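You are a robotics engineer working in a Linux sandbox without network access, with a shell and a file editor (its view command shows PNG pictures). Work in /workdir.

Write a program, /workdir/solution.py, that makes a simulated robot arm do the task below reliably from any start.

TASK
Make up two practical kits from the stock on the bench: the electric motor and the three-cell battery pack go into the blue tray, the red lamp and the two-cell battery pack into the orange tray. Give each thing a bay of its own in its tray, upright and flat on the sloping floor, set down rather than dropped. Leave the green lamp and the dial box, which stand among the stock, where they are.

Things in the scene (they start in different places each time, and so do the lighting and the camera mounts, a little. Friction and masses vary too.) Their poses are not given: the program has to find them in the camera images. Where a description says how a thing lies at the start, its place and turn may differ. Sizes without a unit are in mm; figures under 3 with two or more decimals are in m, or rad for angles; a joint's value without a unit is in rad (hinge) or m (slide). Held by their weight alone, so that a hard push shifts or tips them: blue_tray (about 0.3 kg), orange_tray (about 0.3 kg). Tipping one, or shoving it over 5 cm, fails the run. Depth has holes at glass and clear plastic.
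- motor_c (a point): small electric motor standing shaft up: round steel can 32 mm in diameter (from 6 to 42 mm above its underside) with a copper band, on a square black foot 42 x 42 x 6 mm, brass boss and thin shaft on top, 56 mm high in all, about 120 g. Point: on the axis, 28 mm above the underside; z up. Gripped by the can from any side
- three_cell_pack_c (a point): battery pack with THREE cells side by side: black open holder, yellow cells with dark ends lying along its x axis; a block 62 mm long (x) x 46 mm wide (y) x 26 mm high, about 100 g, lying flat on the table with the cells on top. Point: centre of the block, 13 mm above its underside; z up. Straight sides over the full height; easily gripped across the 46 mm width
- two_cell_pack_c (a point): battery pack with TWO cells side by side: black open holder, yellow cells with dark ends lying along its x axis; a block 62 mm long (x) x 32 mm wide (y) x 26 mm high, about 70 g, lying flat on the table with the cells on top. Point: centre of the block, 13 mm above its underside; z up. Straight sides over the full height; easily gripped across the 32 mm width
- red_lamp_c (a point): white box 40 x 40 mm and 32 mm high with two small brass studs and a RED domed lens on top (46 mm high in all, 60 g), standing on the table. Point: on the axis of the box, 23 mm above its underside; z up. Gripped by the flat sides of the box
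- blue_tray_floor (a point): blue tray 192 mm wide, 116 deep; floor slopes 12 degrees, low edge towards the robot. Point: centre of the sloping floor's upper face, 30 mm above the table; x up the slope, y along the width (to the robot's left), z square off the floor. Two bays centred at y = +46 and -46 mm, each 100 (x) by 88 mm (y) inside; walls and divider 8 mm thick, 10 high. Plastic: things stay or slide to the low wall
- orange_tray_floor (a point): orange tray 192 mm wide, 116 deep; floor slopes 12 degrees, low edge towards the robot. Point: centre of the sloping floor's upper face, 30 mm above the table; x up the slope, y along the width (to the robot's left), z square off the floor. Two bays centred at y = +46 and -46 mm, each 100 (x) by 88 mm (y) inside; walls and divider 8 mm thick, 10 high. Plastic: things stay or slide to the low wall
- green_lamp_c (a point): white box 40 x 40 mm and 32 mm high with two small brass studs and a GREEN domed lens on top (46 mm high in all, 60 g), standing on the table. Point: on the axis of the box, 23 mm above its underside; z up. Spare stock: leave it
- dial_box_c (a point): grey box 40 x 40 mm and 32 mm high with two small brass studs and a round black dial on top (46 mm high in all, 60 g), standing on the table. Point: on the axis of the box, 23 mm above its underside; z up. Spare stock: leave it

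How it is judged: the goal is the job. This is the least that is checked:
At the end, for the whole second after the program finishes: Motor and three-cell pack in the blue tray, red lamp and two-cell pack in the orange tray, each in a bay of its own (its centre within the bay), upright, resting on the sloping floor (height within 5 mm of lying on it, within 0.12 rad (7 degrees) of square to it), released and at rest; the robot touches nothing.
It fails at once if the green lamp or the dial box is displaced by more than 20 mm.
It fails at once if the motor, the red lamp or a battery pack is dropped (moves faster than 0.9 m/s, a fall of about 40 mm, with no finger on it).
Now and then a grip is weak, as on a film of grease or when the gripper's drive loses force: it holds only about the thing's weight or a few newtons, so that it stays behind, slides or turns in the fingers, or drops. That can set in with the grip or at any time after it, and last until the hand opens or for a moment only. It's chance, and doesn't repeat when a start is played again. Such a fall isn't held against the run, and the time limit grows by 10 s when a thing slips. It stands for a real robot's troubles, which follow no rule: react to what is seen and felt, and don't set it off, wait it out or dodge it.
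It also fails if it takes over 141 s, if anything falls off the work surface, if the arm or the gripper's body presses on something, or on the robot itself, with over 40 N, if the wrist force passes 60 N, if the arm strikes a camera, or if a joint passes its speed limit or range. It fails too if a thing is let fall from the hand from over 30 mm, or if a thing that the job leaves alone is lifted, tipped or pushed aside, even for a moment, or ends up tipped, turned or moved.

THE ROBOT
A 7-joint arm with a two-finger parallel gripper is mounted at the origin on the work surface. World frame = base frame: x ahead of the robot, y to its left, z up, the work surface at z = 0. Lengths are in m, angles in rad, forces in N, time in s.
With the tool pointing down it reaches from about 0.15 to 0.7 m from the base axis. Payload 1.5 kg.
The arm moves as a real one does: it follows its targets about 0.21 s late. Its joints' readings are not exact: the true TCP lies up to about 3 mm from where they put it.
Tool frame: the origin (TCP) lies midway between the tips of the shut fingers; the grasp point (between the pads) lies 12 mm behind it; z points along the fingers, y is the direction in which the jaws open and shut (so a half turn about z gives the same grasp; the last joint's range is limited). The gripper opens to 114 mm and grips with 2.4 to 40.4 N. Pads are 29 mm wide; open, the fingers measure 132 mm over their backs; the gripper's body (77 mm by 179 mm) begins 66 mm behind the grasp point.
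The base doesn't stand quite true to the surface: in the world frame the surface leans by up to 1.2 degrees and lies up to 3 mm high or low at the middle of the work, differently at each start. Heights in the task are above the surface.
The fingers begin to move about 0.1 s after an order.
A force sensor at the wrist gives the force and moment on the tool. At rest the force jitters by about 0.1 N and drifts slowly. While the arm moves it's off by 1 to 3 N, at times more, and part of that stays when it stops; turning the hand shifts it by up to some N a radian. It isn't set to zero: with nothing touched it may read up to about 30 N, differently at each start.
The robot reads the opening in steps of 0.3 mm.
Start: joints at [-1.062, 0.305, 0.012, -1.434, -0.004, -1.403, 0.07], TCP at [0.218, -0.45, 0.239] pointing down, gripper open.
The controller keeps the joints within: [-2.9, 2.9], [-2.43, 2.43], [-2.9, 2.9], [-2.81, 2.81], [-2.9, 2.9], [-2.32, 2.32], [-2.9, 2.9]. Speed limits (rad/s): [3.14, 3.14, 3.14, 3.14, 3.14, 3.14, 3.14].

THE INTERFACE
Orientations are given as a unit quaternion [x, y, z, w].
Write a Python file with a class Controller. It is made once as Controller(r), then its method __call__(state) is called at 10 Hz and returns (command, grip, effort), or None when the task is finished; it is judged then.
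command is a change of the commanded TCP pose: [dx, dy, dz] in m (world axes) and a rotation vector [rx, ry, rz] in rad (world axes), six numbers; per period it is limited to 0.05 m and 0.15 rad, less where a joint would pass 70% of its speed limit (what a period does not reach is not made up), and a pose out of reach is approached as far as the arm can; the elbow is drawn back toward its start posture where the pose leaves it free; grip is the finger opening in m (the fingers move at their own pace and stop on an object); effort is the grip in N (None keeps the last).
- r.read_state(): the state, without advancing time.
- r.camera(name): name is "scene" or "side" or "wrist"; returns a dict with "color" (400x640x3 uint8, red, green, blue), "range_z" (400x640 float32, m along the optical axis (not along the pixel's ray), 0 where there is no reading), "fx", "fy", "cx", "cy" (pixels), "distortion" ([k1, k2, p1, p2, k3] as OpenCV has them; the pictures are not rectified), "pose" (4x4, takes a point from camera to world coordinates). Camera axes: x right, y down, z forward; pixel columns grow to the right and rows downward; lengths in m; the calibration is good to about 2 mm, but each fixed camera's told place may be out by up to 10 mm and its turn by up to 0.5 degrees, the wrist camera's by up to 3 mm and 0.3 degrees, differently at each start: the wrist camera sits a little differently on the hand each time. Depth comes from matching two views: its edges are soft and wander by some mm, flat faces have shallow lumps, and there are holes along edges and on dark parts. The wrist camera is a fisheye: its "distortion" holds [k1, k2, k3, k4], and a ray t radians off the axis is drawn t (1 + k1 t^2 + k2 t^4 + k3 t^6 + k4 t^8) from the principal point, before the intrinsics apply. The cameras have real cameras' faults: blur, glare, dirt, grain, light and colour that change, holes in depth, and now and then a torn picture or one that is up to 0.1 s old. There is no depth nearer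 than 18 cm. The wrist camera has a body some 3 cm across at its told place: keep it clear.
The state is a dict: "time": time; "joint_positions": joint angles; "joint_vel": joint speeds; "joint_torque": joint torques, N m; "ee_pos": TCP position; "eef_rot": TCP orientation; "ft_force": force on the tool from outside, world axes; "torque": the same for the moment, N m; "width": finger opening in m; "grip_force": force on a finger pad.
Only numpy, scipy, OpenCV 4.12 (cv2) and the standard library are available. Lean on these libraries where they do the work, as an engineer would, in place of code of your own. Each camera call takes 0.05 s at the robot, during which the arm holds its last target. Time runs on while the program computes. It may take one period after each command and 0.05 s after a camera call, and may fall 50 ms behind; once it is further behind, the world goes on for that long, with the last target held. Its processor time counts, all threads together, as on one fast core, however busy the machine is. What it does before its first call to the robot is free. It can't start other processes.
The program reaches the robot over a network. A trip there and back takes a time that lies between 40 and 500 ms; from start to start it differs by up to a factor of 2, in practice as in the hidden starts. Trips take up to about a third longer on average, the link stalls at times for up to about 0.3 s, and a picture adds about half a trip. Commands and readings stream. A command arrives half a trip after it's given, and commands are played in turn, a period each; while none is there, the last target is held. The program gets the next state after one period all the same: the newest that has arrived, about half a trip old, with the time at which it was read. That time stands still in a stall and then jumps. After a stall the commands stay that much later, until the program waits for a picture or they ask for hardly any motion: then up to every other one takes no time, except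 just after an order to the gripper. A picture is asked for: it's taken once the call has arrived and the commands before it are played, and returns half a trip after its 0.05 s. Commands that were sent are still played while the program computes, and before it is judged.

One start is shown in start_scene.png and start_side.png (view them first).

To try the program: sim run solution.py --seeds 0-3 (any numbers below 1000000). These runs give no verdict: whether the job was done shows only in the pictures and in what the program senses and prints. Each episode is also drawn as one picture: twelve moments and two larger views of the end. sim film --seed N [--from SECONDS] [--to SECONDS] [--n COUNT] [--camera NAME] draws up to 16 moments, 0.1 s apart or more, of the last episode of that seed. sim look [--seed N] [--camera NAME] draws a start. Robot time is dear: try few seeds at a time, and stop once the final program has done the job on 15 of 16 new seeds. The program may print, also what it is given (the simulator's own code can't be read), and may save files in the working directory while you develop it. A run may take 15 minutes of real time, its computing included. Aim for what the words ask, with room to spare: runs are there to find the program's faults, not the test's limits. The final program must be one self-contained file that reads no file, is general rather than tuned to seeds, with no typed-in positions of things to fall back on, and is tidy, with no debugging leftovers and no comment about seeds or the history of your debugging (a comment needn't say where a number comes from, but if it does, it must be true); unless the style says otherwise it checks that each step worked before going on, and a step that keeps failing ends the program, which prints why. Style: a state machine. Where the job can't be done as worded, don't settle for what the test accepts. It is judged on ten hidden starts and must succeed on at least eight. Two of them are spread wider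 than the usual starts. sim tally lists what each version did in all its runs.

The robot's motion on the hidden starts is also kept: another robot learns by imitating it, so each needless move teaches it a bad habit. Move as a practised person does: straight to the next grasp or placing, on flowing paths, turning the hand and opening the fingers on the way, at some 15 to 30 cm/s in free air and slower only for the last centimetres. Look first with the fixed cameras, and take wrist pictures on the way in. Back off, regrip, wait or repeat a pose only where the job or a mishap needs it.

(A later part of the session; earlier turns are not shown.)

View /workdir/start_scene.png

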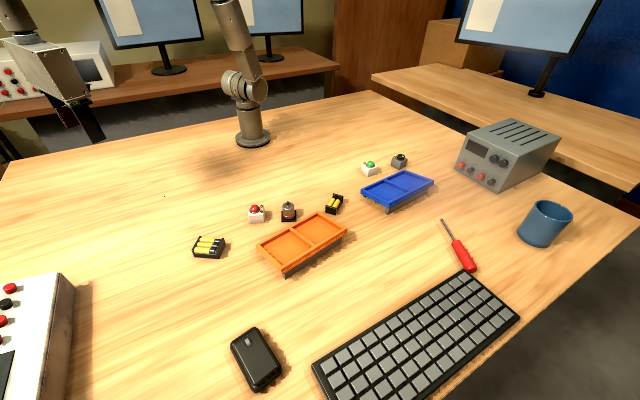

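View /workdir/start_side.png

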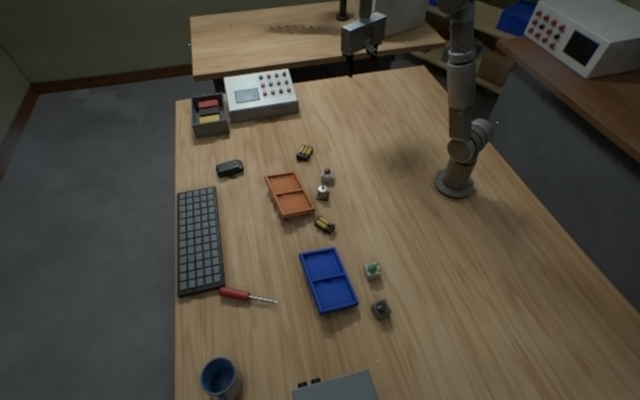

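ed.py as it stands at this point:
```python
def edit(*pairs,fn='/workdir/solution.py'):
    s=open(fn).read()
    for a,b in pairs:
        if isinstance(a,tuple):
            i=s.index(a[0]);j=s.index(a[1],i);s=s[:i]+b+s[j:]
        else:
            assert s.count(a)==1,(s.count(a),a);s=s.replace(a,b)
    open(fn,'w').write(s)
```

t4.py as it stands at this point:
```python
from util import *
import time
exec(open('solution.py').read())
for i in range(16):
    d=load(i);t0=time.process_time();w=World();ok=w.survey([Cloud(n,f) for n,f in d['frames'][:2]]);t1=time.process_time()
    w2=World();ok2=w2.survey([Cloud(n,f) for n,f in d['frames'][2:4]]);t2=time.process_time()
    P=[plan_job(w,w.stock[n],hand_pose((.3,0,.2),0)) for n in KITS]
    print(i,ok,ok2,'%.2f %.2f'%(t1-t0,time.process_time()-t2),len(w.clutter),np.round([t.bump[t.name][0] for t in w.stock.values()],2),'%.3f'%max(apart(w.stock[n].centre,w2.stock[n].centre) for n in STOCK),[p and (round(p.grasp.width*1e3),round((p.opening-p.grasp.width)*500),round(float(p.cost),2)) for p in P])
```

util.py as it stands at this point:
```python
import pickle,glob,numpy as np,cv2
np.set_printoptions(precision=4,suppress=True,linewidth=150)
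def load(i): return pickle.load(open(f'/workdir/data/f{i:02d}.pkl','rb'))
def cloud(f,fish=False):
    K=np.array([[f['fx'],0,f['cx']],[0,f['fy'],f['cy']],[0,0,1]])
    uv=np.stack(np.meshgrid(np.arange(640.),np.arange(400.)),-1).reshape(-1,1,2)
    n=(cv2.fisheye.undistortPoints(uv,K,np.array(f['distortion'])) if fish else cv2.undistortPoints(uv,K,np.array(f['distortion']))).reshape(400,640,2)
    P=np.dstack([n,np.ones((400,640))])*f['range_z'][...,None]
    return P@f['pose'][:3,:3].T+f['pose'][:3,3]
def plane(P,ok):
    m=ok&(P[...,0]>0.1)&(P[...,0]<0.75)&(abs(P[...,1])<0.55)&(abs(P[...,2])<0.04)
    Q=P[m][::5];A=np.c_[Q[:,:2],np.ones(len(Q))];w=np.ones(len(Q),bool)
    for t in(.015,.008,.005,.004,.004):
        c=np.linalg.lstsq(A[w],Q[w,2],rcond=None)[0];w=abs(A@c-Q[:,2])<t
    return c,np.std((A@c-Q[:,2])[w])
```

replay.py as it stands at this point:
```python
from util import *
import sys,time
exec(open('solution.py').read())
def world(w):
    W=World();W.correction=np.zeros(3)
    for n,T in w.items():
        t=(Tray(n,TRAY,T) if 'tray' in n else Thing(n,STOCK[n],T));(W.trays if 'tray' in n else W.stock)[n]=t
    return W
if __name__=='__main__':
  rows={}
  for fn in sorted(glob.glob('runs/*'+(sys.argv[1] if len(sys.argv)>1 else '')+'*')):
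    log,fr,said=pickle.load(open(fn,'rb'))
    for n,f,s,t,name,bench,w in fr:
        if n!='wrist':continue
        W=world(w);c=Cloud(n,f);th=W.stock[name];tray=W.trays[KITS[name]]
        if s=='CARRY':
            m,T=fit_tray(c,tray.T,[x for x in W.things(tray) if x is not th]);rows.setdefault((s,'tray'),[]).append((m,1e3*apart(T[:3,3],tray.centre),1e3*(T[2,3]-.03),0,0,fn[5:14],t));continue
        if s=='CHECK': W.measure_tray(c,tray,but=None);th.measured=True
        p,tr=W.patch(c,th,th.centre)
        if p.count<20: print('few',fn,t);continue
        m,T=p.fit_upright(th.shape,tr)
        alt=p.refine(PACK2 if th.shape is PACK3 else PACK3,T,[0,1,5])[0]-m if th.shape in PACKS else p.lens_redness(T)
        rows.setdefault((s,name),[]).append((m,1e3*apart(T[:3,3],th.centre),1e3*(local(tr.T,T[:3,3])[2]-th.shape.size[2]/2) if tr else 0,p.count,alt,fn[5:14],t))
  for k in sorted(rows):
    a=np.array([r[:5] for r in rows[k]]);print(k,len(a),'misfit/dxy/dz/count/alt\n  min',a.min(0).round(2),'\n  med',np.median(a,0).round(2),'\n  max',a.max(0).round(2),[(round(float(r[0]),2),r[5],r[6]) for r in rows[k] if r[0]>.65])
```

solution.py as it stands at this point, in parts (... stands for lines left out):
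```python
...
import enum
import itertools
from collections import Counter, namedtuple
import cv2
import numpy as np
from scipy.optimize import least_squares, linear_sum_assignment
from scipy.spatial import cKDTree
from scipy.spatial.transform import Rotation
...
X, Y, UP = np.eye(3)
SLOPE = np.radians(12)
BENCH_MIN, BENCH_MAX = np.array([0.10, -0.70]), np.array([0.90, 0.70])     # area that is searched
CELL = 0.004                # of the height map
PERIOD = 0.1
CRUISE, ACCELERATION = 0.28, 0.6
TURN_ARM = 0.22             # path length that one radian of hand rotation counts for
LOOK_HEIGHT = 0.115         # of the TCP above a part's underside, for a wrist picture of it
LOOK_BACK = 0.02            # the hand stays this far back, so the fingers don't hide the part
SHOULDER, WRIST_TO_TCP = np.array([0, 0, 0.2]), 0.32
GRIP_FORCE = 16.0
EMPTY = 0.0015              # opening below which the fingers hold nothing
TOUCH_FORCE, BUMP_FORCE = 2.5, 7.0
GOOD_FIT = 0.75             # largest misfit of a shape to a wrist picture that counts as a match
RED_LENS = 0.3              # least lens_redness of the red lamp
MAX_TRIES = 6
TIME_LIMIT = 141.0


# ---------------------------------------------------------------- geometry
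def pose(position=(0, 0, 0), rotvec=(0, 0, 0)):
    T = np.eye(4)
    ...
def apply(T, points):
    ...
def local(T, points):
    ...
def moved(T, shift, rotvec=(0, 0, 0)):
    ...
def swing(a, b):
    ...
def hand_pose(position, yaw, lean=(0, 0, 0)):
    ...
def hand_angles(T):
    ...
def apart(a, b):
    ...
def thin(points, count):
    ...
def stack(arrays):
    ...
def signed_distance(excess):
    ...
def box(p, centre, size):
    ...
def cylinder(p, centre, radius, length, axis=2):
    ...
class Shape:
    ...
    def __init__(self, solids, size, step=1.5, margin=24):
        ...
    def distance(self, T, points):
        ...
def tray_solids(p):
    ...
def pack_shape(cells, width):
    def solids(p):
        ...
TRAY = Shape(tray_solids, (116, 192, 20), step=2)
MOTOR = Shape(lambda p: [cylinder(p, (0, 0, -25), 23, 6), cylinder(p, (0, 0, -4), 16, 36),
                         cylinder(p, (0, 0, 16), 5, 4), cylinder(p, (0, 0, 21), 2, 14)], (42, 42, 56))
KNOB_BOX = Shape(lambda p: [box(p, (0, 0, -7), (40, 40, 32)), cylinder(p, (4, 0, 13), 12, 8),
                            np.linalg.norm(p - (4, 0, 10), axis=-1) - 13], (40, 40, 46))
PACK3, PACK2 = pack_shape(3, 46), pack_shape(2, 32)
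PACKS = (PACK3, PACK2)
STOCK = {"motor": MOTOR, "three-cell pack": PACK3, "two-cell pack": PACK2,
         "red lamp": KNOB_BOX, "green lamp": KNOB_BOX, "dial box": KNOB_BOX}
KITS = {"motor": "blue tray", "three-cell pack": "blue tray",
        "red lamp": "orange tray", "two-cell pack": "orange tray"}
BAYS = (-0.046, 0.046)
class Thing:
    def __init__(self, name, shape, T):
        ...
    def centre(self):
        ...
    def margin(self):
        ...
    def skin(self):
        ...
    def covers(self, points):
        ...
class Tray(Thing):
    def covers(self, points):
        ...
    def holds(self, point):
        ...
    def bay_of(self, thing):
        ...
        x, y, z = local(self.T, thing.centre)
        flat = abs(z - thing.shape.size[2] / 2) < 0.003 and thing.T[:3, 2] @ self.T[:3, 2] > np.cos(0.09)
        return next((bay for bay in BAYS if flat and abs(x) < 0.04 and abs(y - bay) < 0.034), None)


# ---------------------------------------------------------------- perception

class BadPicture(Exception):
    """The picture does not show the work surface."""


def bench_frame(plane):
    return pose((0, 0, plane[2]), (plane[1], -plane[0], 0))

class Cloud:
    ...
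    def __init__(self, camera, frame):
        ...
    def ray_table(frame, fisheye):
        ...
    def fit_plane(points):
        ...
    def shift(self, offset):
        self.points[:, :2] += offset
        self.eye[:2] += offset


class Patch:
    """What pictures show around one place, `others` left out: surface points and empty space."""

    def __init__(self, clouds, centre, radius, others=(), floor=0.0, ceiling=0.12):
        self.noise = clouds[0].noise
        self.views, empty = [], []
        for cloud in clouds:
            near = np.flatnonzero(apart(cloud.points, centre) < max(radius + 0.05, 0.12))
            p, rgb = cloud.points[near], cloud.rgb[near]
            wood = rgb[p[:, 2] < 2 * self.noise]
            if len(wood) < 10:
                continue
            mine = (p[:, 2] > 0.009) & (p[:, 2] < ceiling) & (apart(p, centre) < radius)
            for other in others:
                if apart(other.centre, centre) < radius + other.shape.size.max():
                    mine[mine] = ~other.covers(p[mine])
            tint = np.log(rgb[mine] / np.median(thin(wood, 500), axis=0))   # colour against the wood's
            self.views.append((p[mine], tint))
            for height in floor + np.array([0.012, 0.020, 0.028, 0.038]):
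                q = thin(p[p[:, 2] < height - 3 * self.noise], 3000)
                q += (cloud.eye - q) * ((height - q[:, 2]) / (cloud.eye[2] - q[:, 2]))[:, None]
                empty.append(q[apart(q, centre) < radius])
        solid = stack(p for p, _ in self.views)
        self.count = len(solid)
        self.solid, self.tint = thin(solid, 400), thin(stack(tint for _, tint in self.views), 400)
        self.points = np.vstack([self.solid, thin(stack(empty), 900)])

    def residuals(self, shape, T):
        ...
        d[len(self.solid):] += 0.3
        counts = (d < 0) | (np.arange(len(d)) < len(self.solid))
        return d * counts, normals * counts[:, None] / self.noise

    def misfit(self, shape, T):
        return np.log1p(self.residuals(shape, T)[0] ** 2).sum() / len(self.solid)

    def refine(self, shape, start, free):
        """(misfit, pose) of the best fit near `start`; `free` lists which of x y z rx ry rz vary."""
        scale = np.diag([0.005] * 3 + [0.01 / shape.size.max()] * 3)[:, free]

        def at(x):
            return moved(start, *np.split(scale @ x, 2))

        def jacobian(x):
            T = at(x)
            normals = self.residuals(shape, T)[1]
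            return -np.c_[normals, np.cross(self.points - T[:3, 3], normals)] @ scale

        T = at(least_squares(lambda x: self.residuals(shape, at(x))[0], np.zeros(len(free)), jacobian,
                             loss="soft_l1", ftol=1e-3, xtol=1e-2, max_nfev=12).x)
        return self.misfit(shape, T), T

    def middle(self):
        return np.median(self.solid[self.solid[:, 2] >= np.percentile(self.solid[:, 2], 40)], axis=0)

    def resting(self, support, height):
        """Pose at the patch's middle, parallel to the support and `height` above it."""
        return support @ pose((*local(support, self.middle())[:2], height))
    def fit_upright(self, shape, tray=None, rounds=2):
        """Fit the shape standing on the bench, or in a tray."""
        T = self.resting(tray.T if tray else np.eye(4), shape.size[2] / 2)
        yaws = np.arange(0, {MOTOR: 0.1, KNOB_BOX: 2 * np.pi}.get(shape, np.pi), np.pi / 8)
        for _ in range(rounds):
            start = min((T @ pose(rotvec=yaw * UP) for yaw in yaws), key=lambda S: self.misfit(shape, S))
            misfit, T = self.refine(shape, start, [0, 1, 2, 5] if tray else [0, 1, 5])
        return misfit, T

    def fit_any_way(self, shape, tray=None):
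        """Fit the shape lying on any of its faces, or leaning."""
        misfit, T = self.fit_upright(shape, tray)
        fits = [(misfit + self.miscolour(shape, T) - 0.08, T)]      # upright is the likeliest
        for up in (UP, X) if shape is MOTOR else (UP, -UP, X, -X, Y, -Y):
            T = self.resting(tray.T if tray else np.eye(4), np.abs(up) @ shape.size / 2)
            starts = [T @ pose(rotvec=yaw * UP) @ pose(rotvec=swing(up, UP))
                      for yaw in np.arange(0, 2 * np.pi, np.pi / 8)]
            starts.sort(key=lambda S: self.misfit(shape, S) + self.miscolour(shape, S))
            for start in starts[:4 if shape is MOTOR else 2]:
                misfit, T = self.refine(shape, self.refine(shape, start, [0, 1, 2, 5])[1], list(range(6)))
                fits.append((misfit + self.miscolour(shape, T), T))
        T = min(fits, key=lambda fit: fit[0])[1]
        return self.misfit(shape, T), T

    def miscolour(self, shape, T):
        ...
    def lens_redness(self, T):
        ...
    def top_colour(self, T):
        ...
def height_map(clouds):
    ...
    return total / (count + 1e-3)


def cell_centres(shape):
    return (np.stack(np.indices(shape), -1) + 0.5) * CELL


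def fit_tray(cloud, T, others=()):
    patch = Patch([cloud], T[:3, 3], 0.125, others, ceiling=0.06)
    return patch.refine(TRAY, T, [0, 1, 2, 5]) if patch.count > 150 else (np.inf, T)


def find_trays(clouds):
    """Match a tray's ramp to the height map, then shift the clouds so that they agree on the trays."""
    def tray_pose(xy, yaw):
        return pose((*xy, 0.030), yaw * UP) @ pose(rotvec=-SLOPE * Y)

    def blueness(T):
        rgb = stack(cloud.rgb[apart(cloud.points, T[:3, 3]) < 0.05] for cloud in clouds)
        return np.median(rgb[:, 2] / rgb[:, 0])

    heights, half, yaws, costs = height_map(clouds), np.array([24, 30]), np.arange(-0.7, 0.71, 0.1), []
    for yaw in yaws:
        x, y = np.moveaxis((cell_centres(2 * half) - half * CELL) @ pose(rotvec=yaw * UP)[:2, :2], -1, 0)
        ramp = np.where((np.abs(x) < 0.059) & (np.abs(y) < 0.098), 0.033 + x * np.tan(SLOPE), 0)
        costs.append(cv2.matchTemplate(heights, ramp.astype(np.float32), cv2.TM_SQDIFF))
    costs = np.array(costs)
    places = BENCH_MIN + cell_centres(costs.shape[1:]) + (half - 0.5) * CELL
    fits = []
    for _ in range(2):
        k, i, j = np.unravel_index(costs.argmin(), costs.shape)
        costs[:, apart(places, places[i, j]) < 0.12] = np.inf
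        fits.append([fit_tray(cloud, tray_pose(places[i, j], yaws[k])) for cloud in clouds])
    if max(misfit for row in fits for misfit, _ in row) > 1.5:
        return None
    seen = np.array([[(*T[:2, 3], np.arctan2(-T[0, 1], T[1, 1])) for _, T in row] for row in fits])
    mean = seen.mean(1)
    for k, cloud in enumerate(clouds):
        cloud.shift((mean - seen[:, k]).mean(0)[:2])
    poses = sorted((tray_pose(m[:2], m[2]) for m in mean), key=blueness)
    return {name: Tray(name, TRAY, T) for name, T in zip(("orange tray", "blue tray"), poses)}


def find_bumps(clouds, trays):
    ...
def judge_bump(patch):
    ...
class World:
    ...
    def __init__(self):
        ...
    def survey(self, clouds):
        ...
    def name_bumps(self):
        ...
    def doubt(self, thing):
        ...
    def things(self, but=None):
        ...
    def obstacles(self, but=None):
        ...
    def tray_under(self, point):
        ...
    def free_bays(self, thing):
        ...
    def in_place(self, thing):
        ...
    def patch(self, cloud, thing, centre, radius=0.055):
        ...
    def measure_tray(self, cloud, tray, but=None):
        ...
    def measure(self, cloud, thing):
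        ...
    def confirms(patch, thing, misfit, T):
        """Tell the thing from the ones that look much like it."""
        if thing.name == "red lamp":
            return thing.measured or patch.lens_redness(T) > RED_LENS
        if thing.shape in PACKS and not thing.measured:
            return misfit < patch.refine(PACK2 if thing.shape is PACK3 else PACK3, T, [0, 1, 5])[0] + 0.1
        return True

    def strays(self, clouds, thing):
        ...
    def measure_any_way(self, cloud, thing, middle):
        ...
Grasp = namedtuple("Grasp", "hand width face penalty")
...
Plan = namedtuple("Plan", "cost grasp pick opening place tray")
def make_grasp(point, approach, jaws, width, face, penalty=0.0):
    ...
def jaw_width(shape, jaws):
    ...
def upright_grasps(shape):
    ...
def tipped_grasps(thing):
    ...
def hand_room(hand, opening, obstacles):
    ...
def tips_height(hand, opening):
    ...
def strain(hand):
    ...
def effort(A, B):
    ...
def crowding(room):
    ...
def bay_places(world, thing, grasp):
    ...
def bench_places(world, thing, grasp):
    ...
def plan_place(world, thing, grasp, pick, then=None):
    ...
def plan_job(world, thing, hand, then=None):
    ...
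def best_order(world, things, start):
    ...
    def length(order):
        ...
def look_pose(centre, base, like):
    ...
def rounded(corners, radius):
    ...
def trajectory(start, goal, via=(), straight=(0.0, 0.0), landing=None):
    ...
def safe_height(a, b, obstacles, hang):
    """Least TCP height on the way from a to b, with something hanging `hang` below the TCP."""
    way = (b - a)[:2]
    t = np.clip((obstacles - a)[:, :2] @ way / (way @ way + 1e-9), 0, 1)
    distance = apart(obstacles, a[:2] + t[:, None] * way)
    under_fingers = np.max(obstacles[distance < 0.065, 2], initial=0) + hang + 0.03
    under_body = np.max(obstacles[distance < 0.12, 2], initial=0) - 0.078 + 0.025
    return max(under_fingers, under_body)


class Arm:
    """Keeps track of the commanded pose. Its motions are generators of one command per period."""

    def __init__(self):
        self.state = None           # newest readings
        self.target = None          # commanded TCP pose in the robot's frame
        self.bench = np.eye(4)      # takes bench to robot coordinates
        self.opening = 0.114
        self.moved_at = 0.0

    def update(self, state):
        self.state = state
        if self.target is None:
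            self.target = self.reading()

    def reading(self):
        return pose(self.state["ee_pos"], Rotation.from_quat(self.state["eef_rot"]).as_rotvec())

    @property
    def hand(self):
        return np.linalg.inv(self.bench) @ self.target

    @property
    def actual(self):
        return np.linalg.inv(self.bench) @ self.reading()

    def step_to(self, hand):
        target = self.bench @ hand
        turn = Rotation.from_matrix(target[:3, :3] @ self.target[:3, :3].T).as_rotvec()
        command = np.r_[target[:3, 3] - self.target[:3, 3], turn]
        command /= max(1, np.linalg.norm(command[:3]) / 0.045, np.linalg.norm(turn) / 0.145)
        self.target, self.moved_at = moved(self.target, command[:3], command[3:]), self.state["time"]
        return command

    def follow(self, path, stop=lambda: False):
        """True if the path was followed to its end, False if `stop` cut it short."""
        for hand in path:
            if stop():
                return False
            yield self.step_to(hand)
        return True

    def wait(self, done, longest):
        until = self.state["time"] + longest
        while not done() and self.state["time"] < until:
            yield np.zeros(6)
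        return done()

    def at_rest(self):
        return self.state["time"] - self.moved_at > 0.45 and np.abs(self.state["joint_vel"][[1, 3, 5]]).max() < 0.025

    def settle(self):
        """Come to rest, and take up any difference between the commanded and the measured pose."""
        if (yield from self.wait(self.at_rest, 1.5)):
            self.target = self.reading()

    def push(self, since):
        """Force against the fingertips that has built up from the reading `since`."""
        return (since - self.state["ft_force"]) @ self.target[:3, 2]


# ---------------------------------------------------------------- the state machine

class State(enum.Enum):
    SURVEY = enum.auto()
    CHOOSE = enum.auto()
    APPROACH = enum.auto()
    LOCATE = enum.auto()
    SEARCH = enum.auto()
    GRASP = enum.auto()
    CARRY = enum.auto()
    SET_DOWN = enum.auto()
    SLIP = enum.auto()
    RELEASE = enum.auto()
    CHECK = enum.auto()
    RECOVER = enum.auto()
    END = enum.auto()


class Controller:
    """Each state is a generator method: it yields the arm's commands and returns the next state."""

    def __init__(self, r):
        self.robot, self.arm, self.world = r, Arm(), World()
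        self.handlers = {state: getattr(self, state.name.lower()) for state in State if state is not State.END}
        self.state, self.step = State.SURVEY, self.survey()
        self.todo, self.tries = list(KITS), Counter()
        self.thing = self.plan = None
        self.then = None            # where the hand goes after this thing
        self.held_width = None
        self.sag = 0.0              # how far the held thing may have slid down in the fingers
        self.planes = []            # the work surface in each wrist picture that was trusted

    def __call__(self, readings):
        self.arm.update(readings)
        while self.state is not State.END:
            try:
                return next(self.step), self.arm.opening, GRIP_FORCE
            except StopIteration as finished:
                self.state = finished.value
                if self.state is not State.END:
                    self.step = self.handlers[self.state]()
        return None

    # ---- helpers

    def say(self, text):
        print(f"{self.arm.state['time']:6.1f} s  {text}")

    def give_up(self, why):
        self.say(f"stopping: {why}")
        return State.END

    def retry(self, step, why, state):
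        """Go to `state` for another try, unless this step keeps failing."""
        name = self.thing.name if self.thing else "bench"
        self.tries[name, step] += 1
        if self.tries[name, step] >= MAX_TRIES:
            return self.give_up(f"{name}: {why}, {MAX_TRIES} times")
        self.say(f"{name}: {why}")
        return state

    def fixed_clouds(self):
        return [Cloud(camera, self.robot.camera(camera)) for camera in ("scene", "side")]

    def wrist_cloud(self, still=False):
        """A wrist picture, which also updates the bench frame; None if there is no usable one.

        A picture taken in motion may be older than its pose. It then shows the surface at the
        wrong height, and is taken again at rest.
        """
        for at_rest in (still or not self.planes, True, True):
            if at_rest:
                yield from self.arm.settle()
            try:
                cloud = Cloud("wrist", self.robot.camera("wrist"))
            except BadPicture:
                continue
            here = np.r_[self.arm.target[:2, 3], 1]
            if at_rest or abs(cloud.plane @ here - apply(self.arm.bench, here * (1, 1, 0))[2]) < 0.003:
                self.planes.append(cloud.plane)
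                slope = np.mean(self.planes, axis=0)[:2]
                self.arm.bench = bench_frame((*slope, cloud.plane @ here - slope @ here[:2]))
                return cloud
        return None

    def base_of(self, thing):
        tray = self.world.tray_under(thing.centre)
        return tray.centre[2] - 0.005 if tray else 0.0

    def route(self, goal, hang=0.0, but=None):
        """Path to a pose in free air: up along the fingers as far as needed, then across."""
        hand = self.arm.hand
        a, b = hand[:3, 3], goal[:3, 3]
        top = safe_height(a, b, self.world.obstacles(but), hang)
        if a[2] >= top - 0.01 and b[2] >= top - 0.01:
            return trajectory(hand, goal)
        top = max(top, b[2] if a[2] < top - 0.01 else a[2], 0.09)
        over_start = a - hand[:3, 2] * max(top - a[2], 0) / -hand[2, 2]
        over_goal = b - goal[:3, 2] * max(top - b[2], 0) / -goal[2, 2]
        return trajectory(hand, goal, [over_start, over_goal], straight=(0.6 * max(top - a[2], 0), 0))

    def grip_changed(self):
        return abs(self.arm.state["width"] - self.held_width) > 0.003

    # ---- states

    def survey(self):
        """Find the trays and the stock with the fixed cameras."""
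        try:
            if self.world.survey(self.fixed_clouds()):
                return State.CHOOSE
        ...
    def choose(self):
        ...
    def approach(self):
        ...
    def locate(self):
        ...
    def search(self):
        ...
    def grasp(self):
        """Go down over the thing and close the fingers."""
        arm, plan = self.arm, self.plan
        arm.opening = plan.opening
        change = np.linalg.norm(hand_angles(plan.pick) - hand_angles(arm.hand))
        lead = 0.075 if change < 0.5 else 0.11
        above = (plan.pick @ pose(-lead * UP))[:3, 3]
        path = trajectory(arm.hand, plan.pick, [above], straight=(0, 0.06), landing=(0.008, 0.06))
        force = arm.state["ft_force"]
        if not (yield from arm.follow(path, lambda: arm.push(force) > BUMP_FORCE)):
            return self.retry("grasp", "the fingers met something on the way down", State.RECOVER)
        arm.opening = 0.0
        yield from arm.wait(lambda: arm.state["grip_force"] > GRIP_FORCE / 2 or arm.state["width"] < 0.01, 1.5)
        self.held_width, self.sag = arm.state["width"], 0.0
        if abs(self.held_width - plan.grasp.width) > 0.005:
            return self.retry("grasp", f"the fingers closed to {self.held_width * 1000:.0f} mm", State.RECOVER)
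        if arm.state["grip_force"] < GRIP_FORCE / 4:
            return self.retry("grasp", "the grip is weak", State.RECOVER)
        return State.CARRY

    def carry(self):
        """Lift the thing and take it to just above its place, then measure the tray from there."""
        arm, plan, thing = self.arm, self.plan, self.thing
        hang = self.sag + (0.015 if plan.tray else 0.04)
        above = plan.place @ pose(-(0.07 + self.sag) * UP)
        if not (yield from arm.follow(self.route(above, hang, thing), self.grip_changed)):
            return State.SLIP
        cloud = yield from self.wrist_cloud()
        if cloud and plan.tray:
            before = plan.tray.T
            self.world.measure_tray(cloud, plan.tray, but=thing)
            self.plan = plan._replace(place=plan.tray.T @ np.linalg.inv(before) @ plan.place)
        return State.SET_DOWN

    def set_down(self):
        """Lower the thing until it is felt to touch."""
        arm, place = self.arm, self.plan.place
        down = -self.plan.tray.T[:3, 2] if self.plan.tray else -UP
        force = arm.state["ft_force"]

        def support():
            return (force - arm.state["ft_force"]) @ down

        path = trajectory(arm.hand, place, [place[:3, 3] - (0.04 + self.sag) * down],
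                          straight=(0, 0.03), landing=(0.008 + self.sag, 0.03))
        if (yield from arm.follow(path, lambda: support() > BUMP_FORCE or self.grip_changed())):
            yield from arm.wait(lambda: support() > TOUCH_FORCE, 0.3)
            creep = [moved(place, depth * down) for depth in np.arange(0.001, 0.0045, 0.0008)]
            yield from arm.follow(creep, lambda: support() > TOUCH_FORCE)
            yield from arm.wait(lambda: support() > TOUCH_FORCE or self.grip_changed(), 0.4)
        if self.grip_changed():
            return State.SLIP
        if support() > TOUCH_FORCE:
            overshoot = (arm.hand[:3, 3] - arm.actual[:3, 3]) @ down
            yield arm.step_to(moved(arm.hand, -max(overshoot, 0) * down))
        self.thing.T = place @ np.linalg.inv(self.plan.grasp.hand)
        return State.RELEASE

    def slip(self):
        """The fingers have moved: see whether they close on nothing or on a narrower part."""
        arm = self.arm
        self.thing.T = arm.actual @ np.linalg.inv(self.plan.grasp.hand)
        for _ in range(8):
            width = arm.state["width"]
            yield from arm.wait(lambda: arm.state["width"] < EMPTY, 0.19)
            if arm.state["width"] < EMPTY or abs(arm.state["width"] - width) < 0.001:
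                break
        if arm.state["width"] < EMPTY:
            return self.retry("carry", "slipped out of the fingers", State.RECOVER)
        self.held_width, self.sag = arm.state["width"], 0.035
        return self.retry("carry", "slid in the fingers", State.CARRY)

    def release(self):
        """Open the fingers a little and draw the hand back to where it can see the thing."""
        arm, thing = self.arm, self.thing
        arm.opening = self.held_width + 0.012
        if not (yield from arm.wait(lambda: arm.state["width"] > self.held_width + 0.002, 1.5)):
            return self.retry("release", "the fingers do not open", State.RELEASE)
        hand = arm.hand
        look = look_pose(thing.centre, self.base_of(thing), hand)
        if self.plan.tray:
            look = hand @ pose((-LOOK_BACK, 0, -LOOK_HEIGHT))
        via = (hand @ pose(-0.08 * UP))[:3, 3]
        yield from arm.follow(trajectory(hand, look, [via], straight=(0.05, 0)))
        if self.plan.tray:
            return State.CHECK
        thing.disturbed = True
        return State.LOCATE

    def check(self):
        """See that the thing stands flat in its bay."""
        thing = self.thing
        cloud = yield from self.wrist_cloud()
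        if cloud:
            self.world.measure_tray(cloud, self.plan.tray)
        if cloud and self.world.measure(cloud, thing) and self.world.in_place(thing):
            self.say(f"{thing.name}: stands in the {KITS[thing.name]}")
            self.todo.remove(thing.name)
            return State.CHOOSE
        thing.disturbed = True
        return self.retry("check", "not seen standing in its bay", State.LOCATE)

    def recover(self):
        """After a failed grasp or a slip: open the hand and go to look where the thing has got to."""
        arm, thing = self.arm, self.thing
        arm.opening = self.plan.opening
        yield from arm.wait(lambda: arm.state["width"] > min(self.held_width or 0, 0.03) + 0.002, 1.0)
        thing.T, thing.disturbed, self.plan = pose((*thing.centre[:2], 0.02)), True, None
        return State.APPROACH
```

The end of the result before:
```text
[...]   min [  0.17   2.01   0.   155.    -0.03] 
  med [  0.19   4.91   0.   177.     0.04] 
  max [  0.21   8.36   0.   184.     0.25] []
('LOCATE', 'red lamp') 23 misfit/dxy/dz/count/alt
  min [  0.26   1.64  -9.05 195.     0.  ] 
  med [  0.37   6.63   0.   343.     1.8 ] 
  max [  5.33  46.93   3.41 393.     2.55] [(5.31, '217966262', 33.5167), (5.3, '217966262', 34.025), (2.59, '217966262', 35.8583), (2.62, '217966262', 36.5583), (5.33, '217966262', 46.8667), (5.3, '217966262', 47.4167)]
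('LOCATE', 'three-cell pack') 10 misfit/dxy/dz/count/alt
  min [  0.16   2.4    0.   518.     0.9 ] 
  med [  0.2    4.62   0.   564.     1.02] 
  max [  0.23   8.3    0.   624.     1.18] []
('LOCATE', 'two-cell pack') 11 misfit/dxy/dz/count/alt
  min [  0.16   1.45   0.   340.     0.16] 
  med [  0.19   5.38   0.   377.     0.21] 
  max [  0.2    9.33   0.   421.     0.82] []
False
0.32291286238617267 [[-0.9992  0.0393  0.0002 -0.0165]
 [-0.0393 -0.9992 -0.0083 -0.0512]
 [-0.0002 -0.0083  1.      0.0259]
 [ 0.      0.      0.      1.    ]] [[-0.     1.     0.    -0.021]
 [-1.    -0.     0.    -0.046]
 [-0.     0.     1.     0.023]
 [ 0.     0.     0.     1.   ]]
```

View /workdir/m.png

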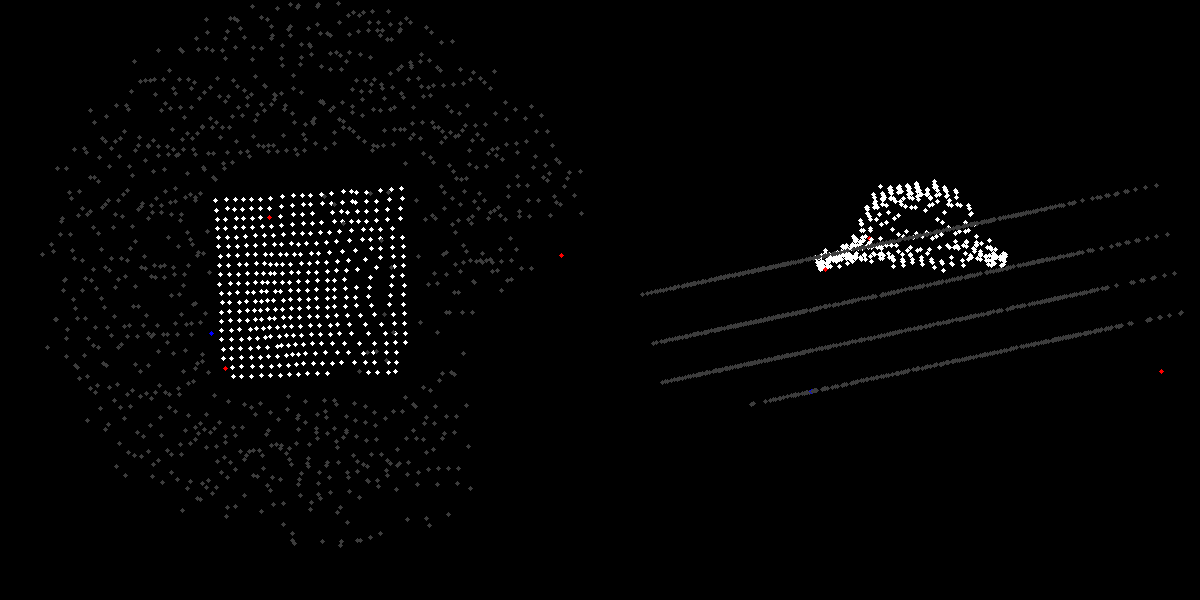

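```bash
cd /workdir; cat > dbg.py <<'E'
from replay import *
def draw(p,shape,T,sc):
    r=p.residuals(shape,T)[0];im=np.zeros((600,400,3),'uint8')
    for k,(q,d) in enumerate(zip(local(T,p.points),r)):
        col=(0,0,255) if abs(d)>1.5 else (255,255,255)
        if k>=len(p.solid): col=(255,100,0) if abs(d)>1 else (60,60,60)
        cv2.circle(im,(int(200+q[0]*sc),int(200+q[1]*sc)),1,col,-1);cv2.circle(im,(int(200+q[0]*sc),int(520-q[2]*sc)),1,col,-1)
    return im
if __name__=='__main__':
  I=[]
  for id,tt in[('217965810',31.78),('217966262',26.07),('218134329',5.87),('218134329',35.12)]:
    log,fr,said=pickle.load(open(f'runs/{id}.pkl','rb'))
    n,f,s,t,name,bench,w=min(fr,key=lambda x:abs(x[3]-tt))
    W=world(w);c=Cloud(n,f);th=W.stock[name];tray=W.trays[KITS[name]]
    p=Patch([c],tray.centre,.125,[x for x in W.things(tray) if x is not th],ceiling=.06);I.append(draw(p,TRAY,tray.T,1500))
  n,f,s,t,name,bench,w=[x for x in fr if x[2]=='CHECK' and 'three' in x[4]][0]
  W=world(w);c=Cloud(n,f);th=W.stock[name];W.measure_tray(c,W.trays[KITS[name]]);p,tr=W.patch(c,th,th.centre);m,T=p.fit_upright(th.shape,tr);print(m);I.append(draw(p,th.shape,T,3500))
  cv2.imwrite('m.png',np.hstack(I))
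E
python3 dbg.py
```

View /workdir/m.png

```text
0.41221541964810826
```

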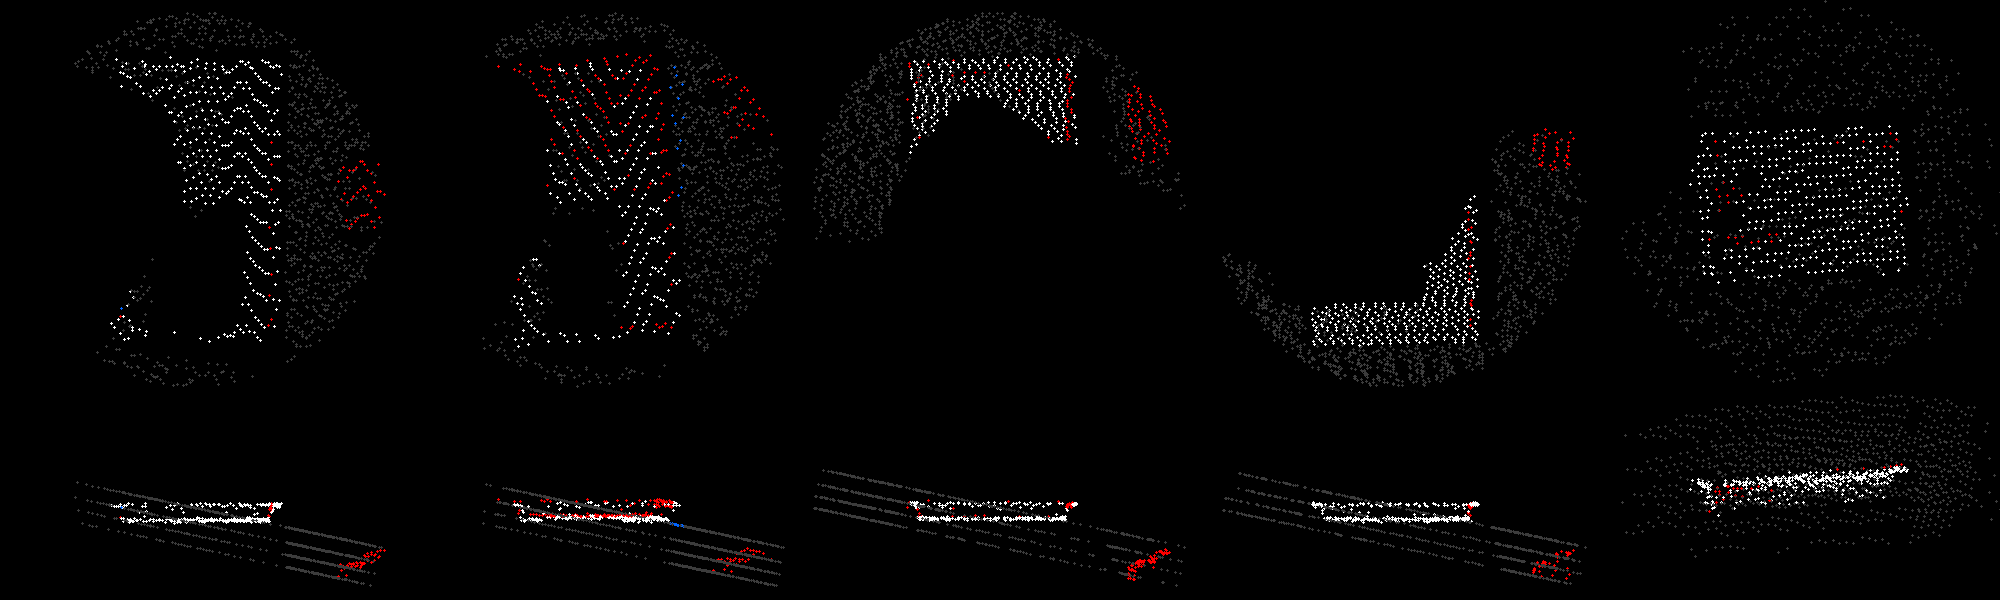

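```bash
cd /workdir; python3 - <<'E'
from ed import edit
edit(
("others=(), floor=0.0, ceiling=0.12):","others=(), floor=0.0, wanted=None):"),
("(p[:, 2] < ceiling) & (apart(p, centre) < radius)\n","(p[:, 2] < 0.12) & (apart(p, centre) < radius)\n            if wanted:\n                mine &= wanted(p)\n"),
(("def fit_tray(","def find_trays("),'''def fit_tray(cloud, T, others=()):
    def on_tray(points):
        return (np.abs(local(T, points)) < (0.073, 0.111, 0.02)).all(1)

    patch = Patch([cloud], T[:3, 3], 0.125, others, wanted=on_tray)
    return patch.refine(TRAY, T, SLIDE_AND_LIFT) if patch.count > 150 else (np.inf, T)


'''),
(("    def refine(","    def middle("),'''    def refine(self, shape, start, free, axes=np.eye(3)):
        """(misfit, pose) of the best fit near `start`, moving along and about some of `axes`."""
        scale = np.kron(np.diag([0.005, 0.01 / shape.size.max()]), axes)[:, free]

        def at(x):
            return moved(start, *np.split(scale @ x, 2))

        def jacobian(x):
            T = at(x)
            normals = self.residuals(shape, T)[1]
            return -np.c_[normals, np.cross(self.points - T[:3, 3], normals)] @ scale

        x = np.zeros(len(free))
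        for loss, steps in (("soft_l1", 8), ("cauchy", 4)):
            x = least_squares(lambda x: self.residuals(shape, at(x))[0], x, jacobian,
                              loss=loss, ftol=2e-3, xtol=1e-2, max_nfev=steps).x
        return self.misfit(shape, at(x)), at(x)

'''),
("self.refine(shape, start, [0, 1, 2, 5] if tray else [0, 1, 5])","self.refine(shape, start, SLIDE_AND_LIFT if tray else SLIDE, start[:3, :3])"),
("self.refine(shape, self.refine(shape, start, [0, 1, 2, 5])[1], list(range(6)))","self.refine(shape, start, ANY_MOTION)"),
("T, [0, 1, 5])[0] + 0.1","T, SLIDE)[0] + 0.05"),
("class BadPicture(Exception):",'''# which of x, y, z and the turns about them a fit may vary
SLIDE, SLIDE_AND_LIFT, ANY_MOTION = [0, 1, 5], [0, 1, 2, 5], [0, 1, 2, 3, 4, 5]


class BadPicture(Exception):'''),
("GOOD_FIT = 0.75 ","GOOD_FIT = 0.7  "),
('''    def push(self, since):''','''    def back_off(self, distance):
        """Take back at once what was commanded beyond the measured pose, and `distance` more."""
        ahead = local(self.actual, self.hand[:3, 3])[2]
        if ahead + distance > 0:
            yield self.step_to(self.hand @ pose(-(ahead + distance) * UP))

    def fingers_stop(self, done):
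        """Wait until `done`, or until the fingers have stood still for a while."""
        for _ in range(8):
            width = self.state["width"]
            if (yield from self.wait(done, 0.19)) or abs(self.state["width"] - width) < 0.001:
                return

    def push(self, since):'''),
(("        if not (yield from arm.follow(path, lambda: arm.push(force)","        cloud = yield from self.wrist_cloud()\n        if cloud and plan.tray"),'''        if not (yield from arm.follow(path, lambda: arm.push(force) > BUMP_FORCE)):
            yield from arm.back_off(0.01)
            return self.retry("grasp", "the fingers met something on the way down", State.RECOVER)
        return State.CLOSE

    def close(self):
        """Close the fingers, and check the width and the force of the grip."""
        arm, width = self.arm, self.plan.grasp.width
        arm.opening = 0.0
        yield from arm.wait(lambda: arm.state["width"] < width + 0.005 or not self.grip_weak(), 1.5)
        yield from arm.fingers_stop(lambda: not self.grip_weak())
        self.held_width, self.sag = arm.state["width"], 0.0
        right_width = abs(self.held_width - width) < 0.005
        if right_width and not self.grip_weak():
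            return State.CARRY
        arm.opening = self.plan.opening
        yield from arm.wait(lambda: arm.state["width"] > self.held_width + 0.004, 1.0)
        if right_width:
            yield from arm.fingers_stop(lambda: False)
            return self.retry("grasp", "the grip is weak", State.CLOSE)
        return self.retry("grasp", f"the fingers closed to {self.held_width * 1000:.0f} mm", State.RECOVER)

    def carry(self):
        """Lift the thing and take it to just above its place, then measure the tray from there."""
        arm, plan, thing = self.arm, self.plan, self.thing

        def trouble():
            return self.grip_changed() or (self.grip_weak() and self.over_pick())

        hang = self.sag + (0.015 if plan.tray else 0.04)
        above = plan.place @ pose(-(0.07 + self.sag) * UP)
        if not (yield from arm.follow(self.route(above, hang, thing), trouble)):
            return State.SLIP
'''),
('''            overshoot = (arm.hand[:3, 3] - arm.actual[:3, 3]) @ down
            yield arm.step_to(moved(arm.hand, -max(overshoot, 0) * down))
''','''            yield from arm.back_off(0.0005)
'''),
('''        if self.grip_changed():
            return State.SLIP
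        if support()''','''        if self.grip_changed():
            yield from arm.back_off(0.015)
            return State.SLIP
        if support()'''),
(("    def slip(self):","    def release(self):"),'''    def slip(self):
        """The grip has changed. If the thing is still held, put it back or take it on with care."""
        arm, plan, put_back = self.arm, self.plan, self.over_pick()
        self.thing.T = arm.actual @ np.linalg.inv(plan.grasp.hand)

        def empty():
            return arm.state["width"] < EMPTY

        yield from arm.wait(lambda: empty() or arm.at_rest(), 1.0)
        yield from arm.fingers_stop(empty)
        if empty():
            return self.retry("carry", "slipped out of the fingers", State.RECOVER)
        self.held_width, self.sag = arm.state["width"], 0.035
        if put_back:
            self.plan = plan._replace(place=plan.pick, tray=None)
        return self.retry("carry", "slipping in the fingers", State.SET_DOWN if put_back else State.CARRY)

'''),
("        path = trajectory(arm.hand, place, [place[:3, 3] - (0.04 + self.sag) * down],\n                          straight=(0, 0.03), landing=(0.008 + self.sag, 0.03))",
 "        lead = min(0.04 + self.sag, 0.8 * (place[:3, 3] - arm.hand[:3, 3]) @ down)\n        path = trajectory(arm.hand, place, [place[:3, 3] - lead * down],\n                          straight=(0, 0.03), landing=(0.008 + self.sag, 0.03))"),
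(("    def recover(self):","        thing.T, thing.disturbed, self.plan ="),'''    def recover(self):
        """After a failed grasp or a slip, go to look where the thing has got to."""
        yield from ()
        thing = self.thing
        self.arm.opening = self.plan.opening
        for other in self.world.stock.values():         # a fall may have knocked these
            if other.name in KITS and other.name not in self.todo and apart(other.centre, thing.centre) < 0.12:
                self.todo.append(other.name)
'''),
("    CARRY = enum.auto()\n","    CLOSE = enum.auto()\n    CARRY = enum.auto()\n"),
('''    # ---- states
''','''    def grip_weak(self):
        return self.arm.state["grip_force"] < GRIP_FORCE / 2

    def over_pick(self):
        return apart(self.arm.actual[:3, 3], self.plan.pick[:3, 3]) < 0.005

    # ---- states
'''),
('"""Go down over the thing and close the fingers."""','"""Bring the open fingers down around the thing."""'),
)
E
sed -i 's/PACK3,T,\[0,1,5\]/PACK3,T,SLIDE/' replay.py
export OMP_NUM_THREADS=1 OPENBLAS_NUM_THREADS=1; python3 replay.py; python3 t4.py | cut -c1-70
cat > stats.py <<'E'
from util import *
import sys
for fn in sorted(glob.glob('runs/*')):
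    if fn[5:14]<sys.argv[1]: continue
    log,fr,said=pickle.load(open(fn,'rb'))
    print(fn[5:14],''.join(x[2][1] if x[0]=='wrist' else '.' for x in fr),'ming',[ (round(st['time'],1),round(st['grip_force'],1)) for st,s,*_ in log if s in('CARRY','SET_DOWN') and st['grip_force']<12][:8])
E
python3 stats.py 0
```

```text
('CARRY', 'tray') 46 misfit/dxy/dz/count/alt
  min [ 0.14  0.1  -0.47  0.    0.  ] 
  med [ 0.17  3.78 -0.05  0.    0.  ] 
  max [0.19 8.95 0.22 0.   0.  ] []
('CHECK', 'motor') 9 misfit/dxy/dz/count/alt
  min [  0.19   0.62  -0.19 251.    -0.04] 
  med [  0.23   1.68   0.02 279.     0.09] 
  max [  0.27   1.88   0.24 294.     0.3 ] []
('CHECK', 'red lamp') 11 misfit/dxy/dz/count/alt
  min [  0.25   0.91   0.12 355.     0.87] 
  med [  0.32   3.42   0.52 394.     1.7 ] 
  max [  0.45   8.32   0.87 447.     2.54] []
('CHECK', 'three-cell pack') 10 misfit/dxy/dz/count/alt
  min [  0.16   0.24  -0.15 585.     0.76] 
  med [  0.18   1.55  -0.03 643.     0.99] 
  max [  0.19   3.19   0.14 666.     1.15] []
('CHECK', 'two-cell pack') 10 misfit/dxy/dz/count/alt
  min [  0.13   0.1   -0.26 387.     0.21] 
  med [  0.16   2.09  -0.06 417.     0.26] 
  max [  0.2    3.44  -0.01 450.     0.89] []
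('LOCATE', 'motor') 10 misfit/dxy/dz/count/alt
  min [  0.17   2.03   0.   155.    -0.03] 
  med [  0.19   4.9    0.   177.     0.04] 
  max [  0.2    8.48   0.   184.     0.25] []
('LOCATE', 'red lamp') 23 misfit/dxy/dz/count/alt
  min [  0.19   1.25  -5.97 195.     0.06] 
  med [  0.33   6.69   0.   343.     1.8 ] 
  max [  5.32  47.32   3.4  393.     2.55] [(5.31, '217966262', 33.5167), (5.29, '217966262', 34.025), (2.41, '217966262', 35.8583), (2.23, '217966262', 36.5583), (5.32, '217966262', 46.8667), (5.3, '217966262', 47.4167)]
('LOCATE', 'three-cell pack') 10 misfit/dxy/dz/count/alt
  min [  0.16   2.4    0.   518.     0.76] 
  med [  0.2    4.5    0.   564.     0.88] 
  max [  0.23   7.98   0.   624.     1.18] []
('LOCATE', 'two-cell pack') 11 misfit/dxy/dz/count/alt
  min [  0.16   1.54   0.   340.     0.17] 
  med [  0.19   5.38   0.   377.     0.27] 
  max [  0.2    9.32   0.   421.     0.82] []
0 True True 1.02 0.15 1579 [0.31 0.28 0.3  0.28 0.51 0.38] 0.003 [(32,
1 True True 0.86 0.10 1773 [0.35 0.26 0.27 0.26 0.43 0.45] 0.002 [(32,
2 True True 0.81 0.10 1667 [0.32 0.27 0.37 0.29 0.41 0.37] 0.003 [(32,
3 True True 0.82 0.11 1703 [0.38 0.32 0.32 0.18 0.38 0.42] 0.002 [(32,
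4 True True 0.79 0.18 1766 [0.45 0.22 0.35 0.29 0.5  0.31] 0.002 [(32,
5 True True 1.03 0.18 1923 [0.41 0.35 0.54 0.41 0.61 0.41] 0.007 [(32,
6 True True 0.92 0.10 1607 [0.34 0.3  0.33 0.27 0.38 0.41] 0.003 [(32,
7 True True 0.93 0.12 1649 [0.29 0.27 0.38 0.18 0.45 0.29] 0.004 [(32,
8 True True 0.85 0.10 1753 [0.64 0.3  0.33 0.36 0.42 0.31] 0.002 [(32,
9 True True 0.90 0.13 1695 [0.32 0.34 0.38 0.22 0.26 0.41] 0.002 [(32,
10 True True 0.93 0.11 1622 [0.22 0.29 0.26 0.43 0.21 0.27] 0.002 [(32
11 True True 0.90 0.13 1802 [0.32 0.3  0.36 0.24 0.23 0.49] 0.002 [(32
12 True True 0.85 0.12 1752 [0.44 0.31 0.25 0.28 0.38 0.23] 0.004 [(32
13 True True 0.84 0.11 1702 [0.27 0.33 0.35 0.47 0.53 0.4 ] 0.002 [(32
14 True True 0.82 0.11 1579 [0.42 0.3  0.38 0.25 0.27 0.63] 0.004 [(32
15 True True 0.97 0.13 1602 [0.39 0.29 0.37 0.31 0.3  0.38] 0.002 [(32
217763995 ..OAHOAHOAHOAH ming []
217764050 ..OAAAAAA ming []
217764065 ..OAHOAHOAHOAH ming []
217965810 ..OAHOAHOAHOAH ming []
217966170 ..OAHOAHOAHOAH ming [(12.7, 11.3), (21.7, 11.4)]
217966236 ..OAHOAHOAHOAH ming []
217966262 ..OAHOAHOAHOO..OO..OO..OO..OAHOO..OO ming []
218047955 ..OAHOAHOAHOAH ming []
218052736 ..OAHOAHOAHOAH ming []
218056477 ..OAHOAHOAHOAH ming []
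218134329 ..OAHOAHOOAHOAH ming [(20.6, 3.1), (20.7, 2.0), (20.8, 2.0), (20.9, 2.0)]
```

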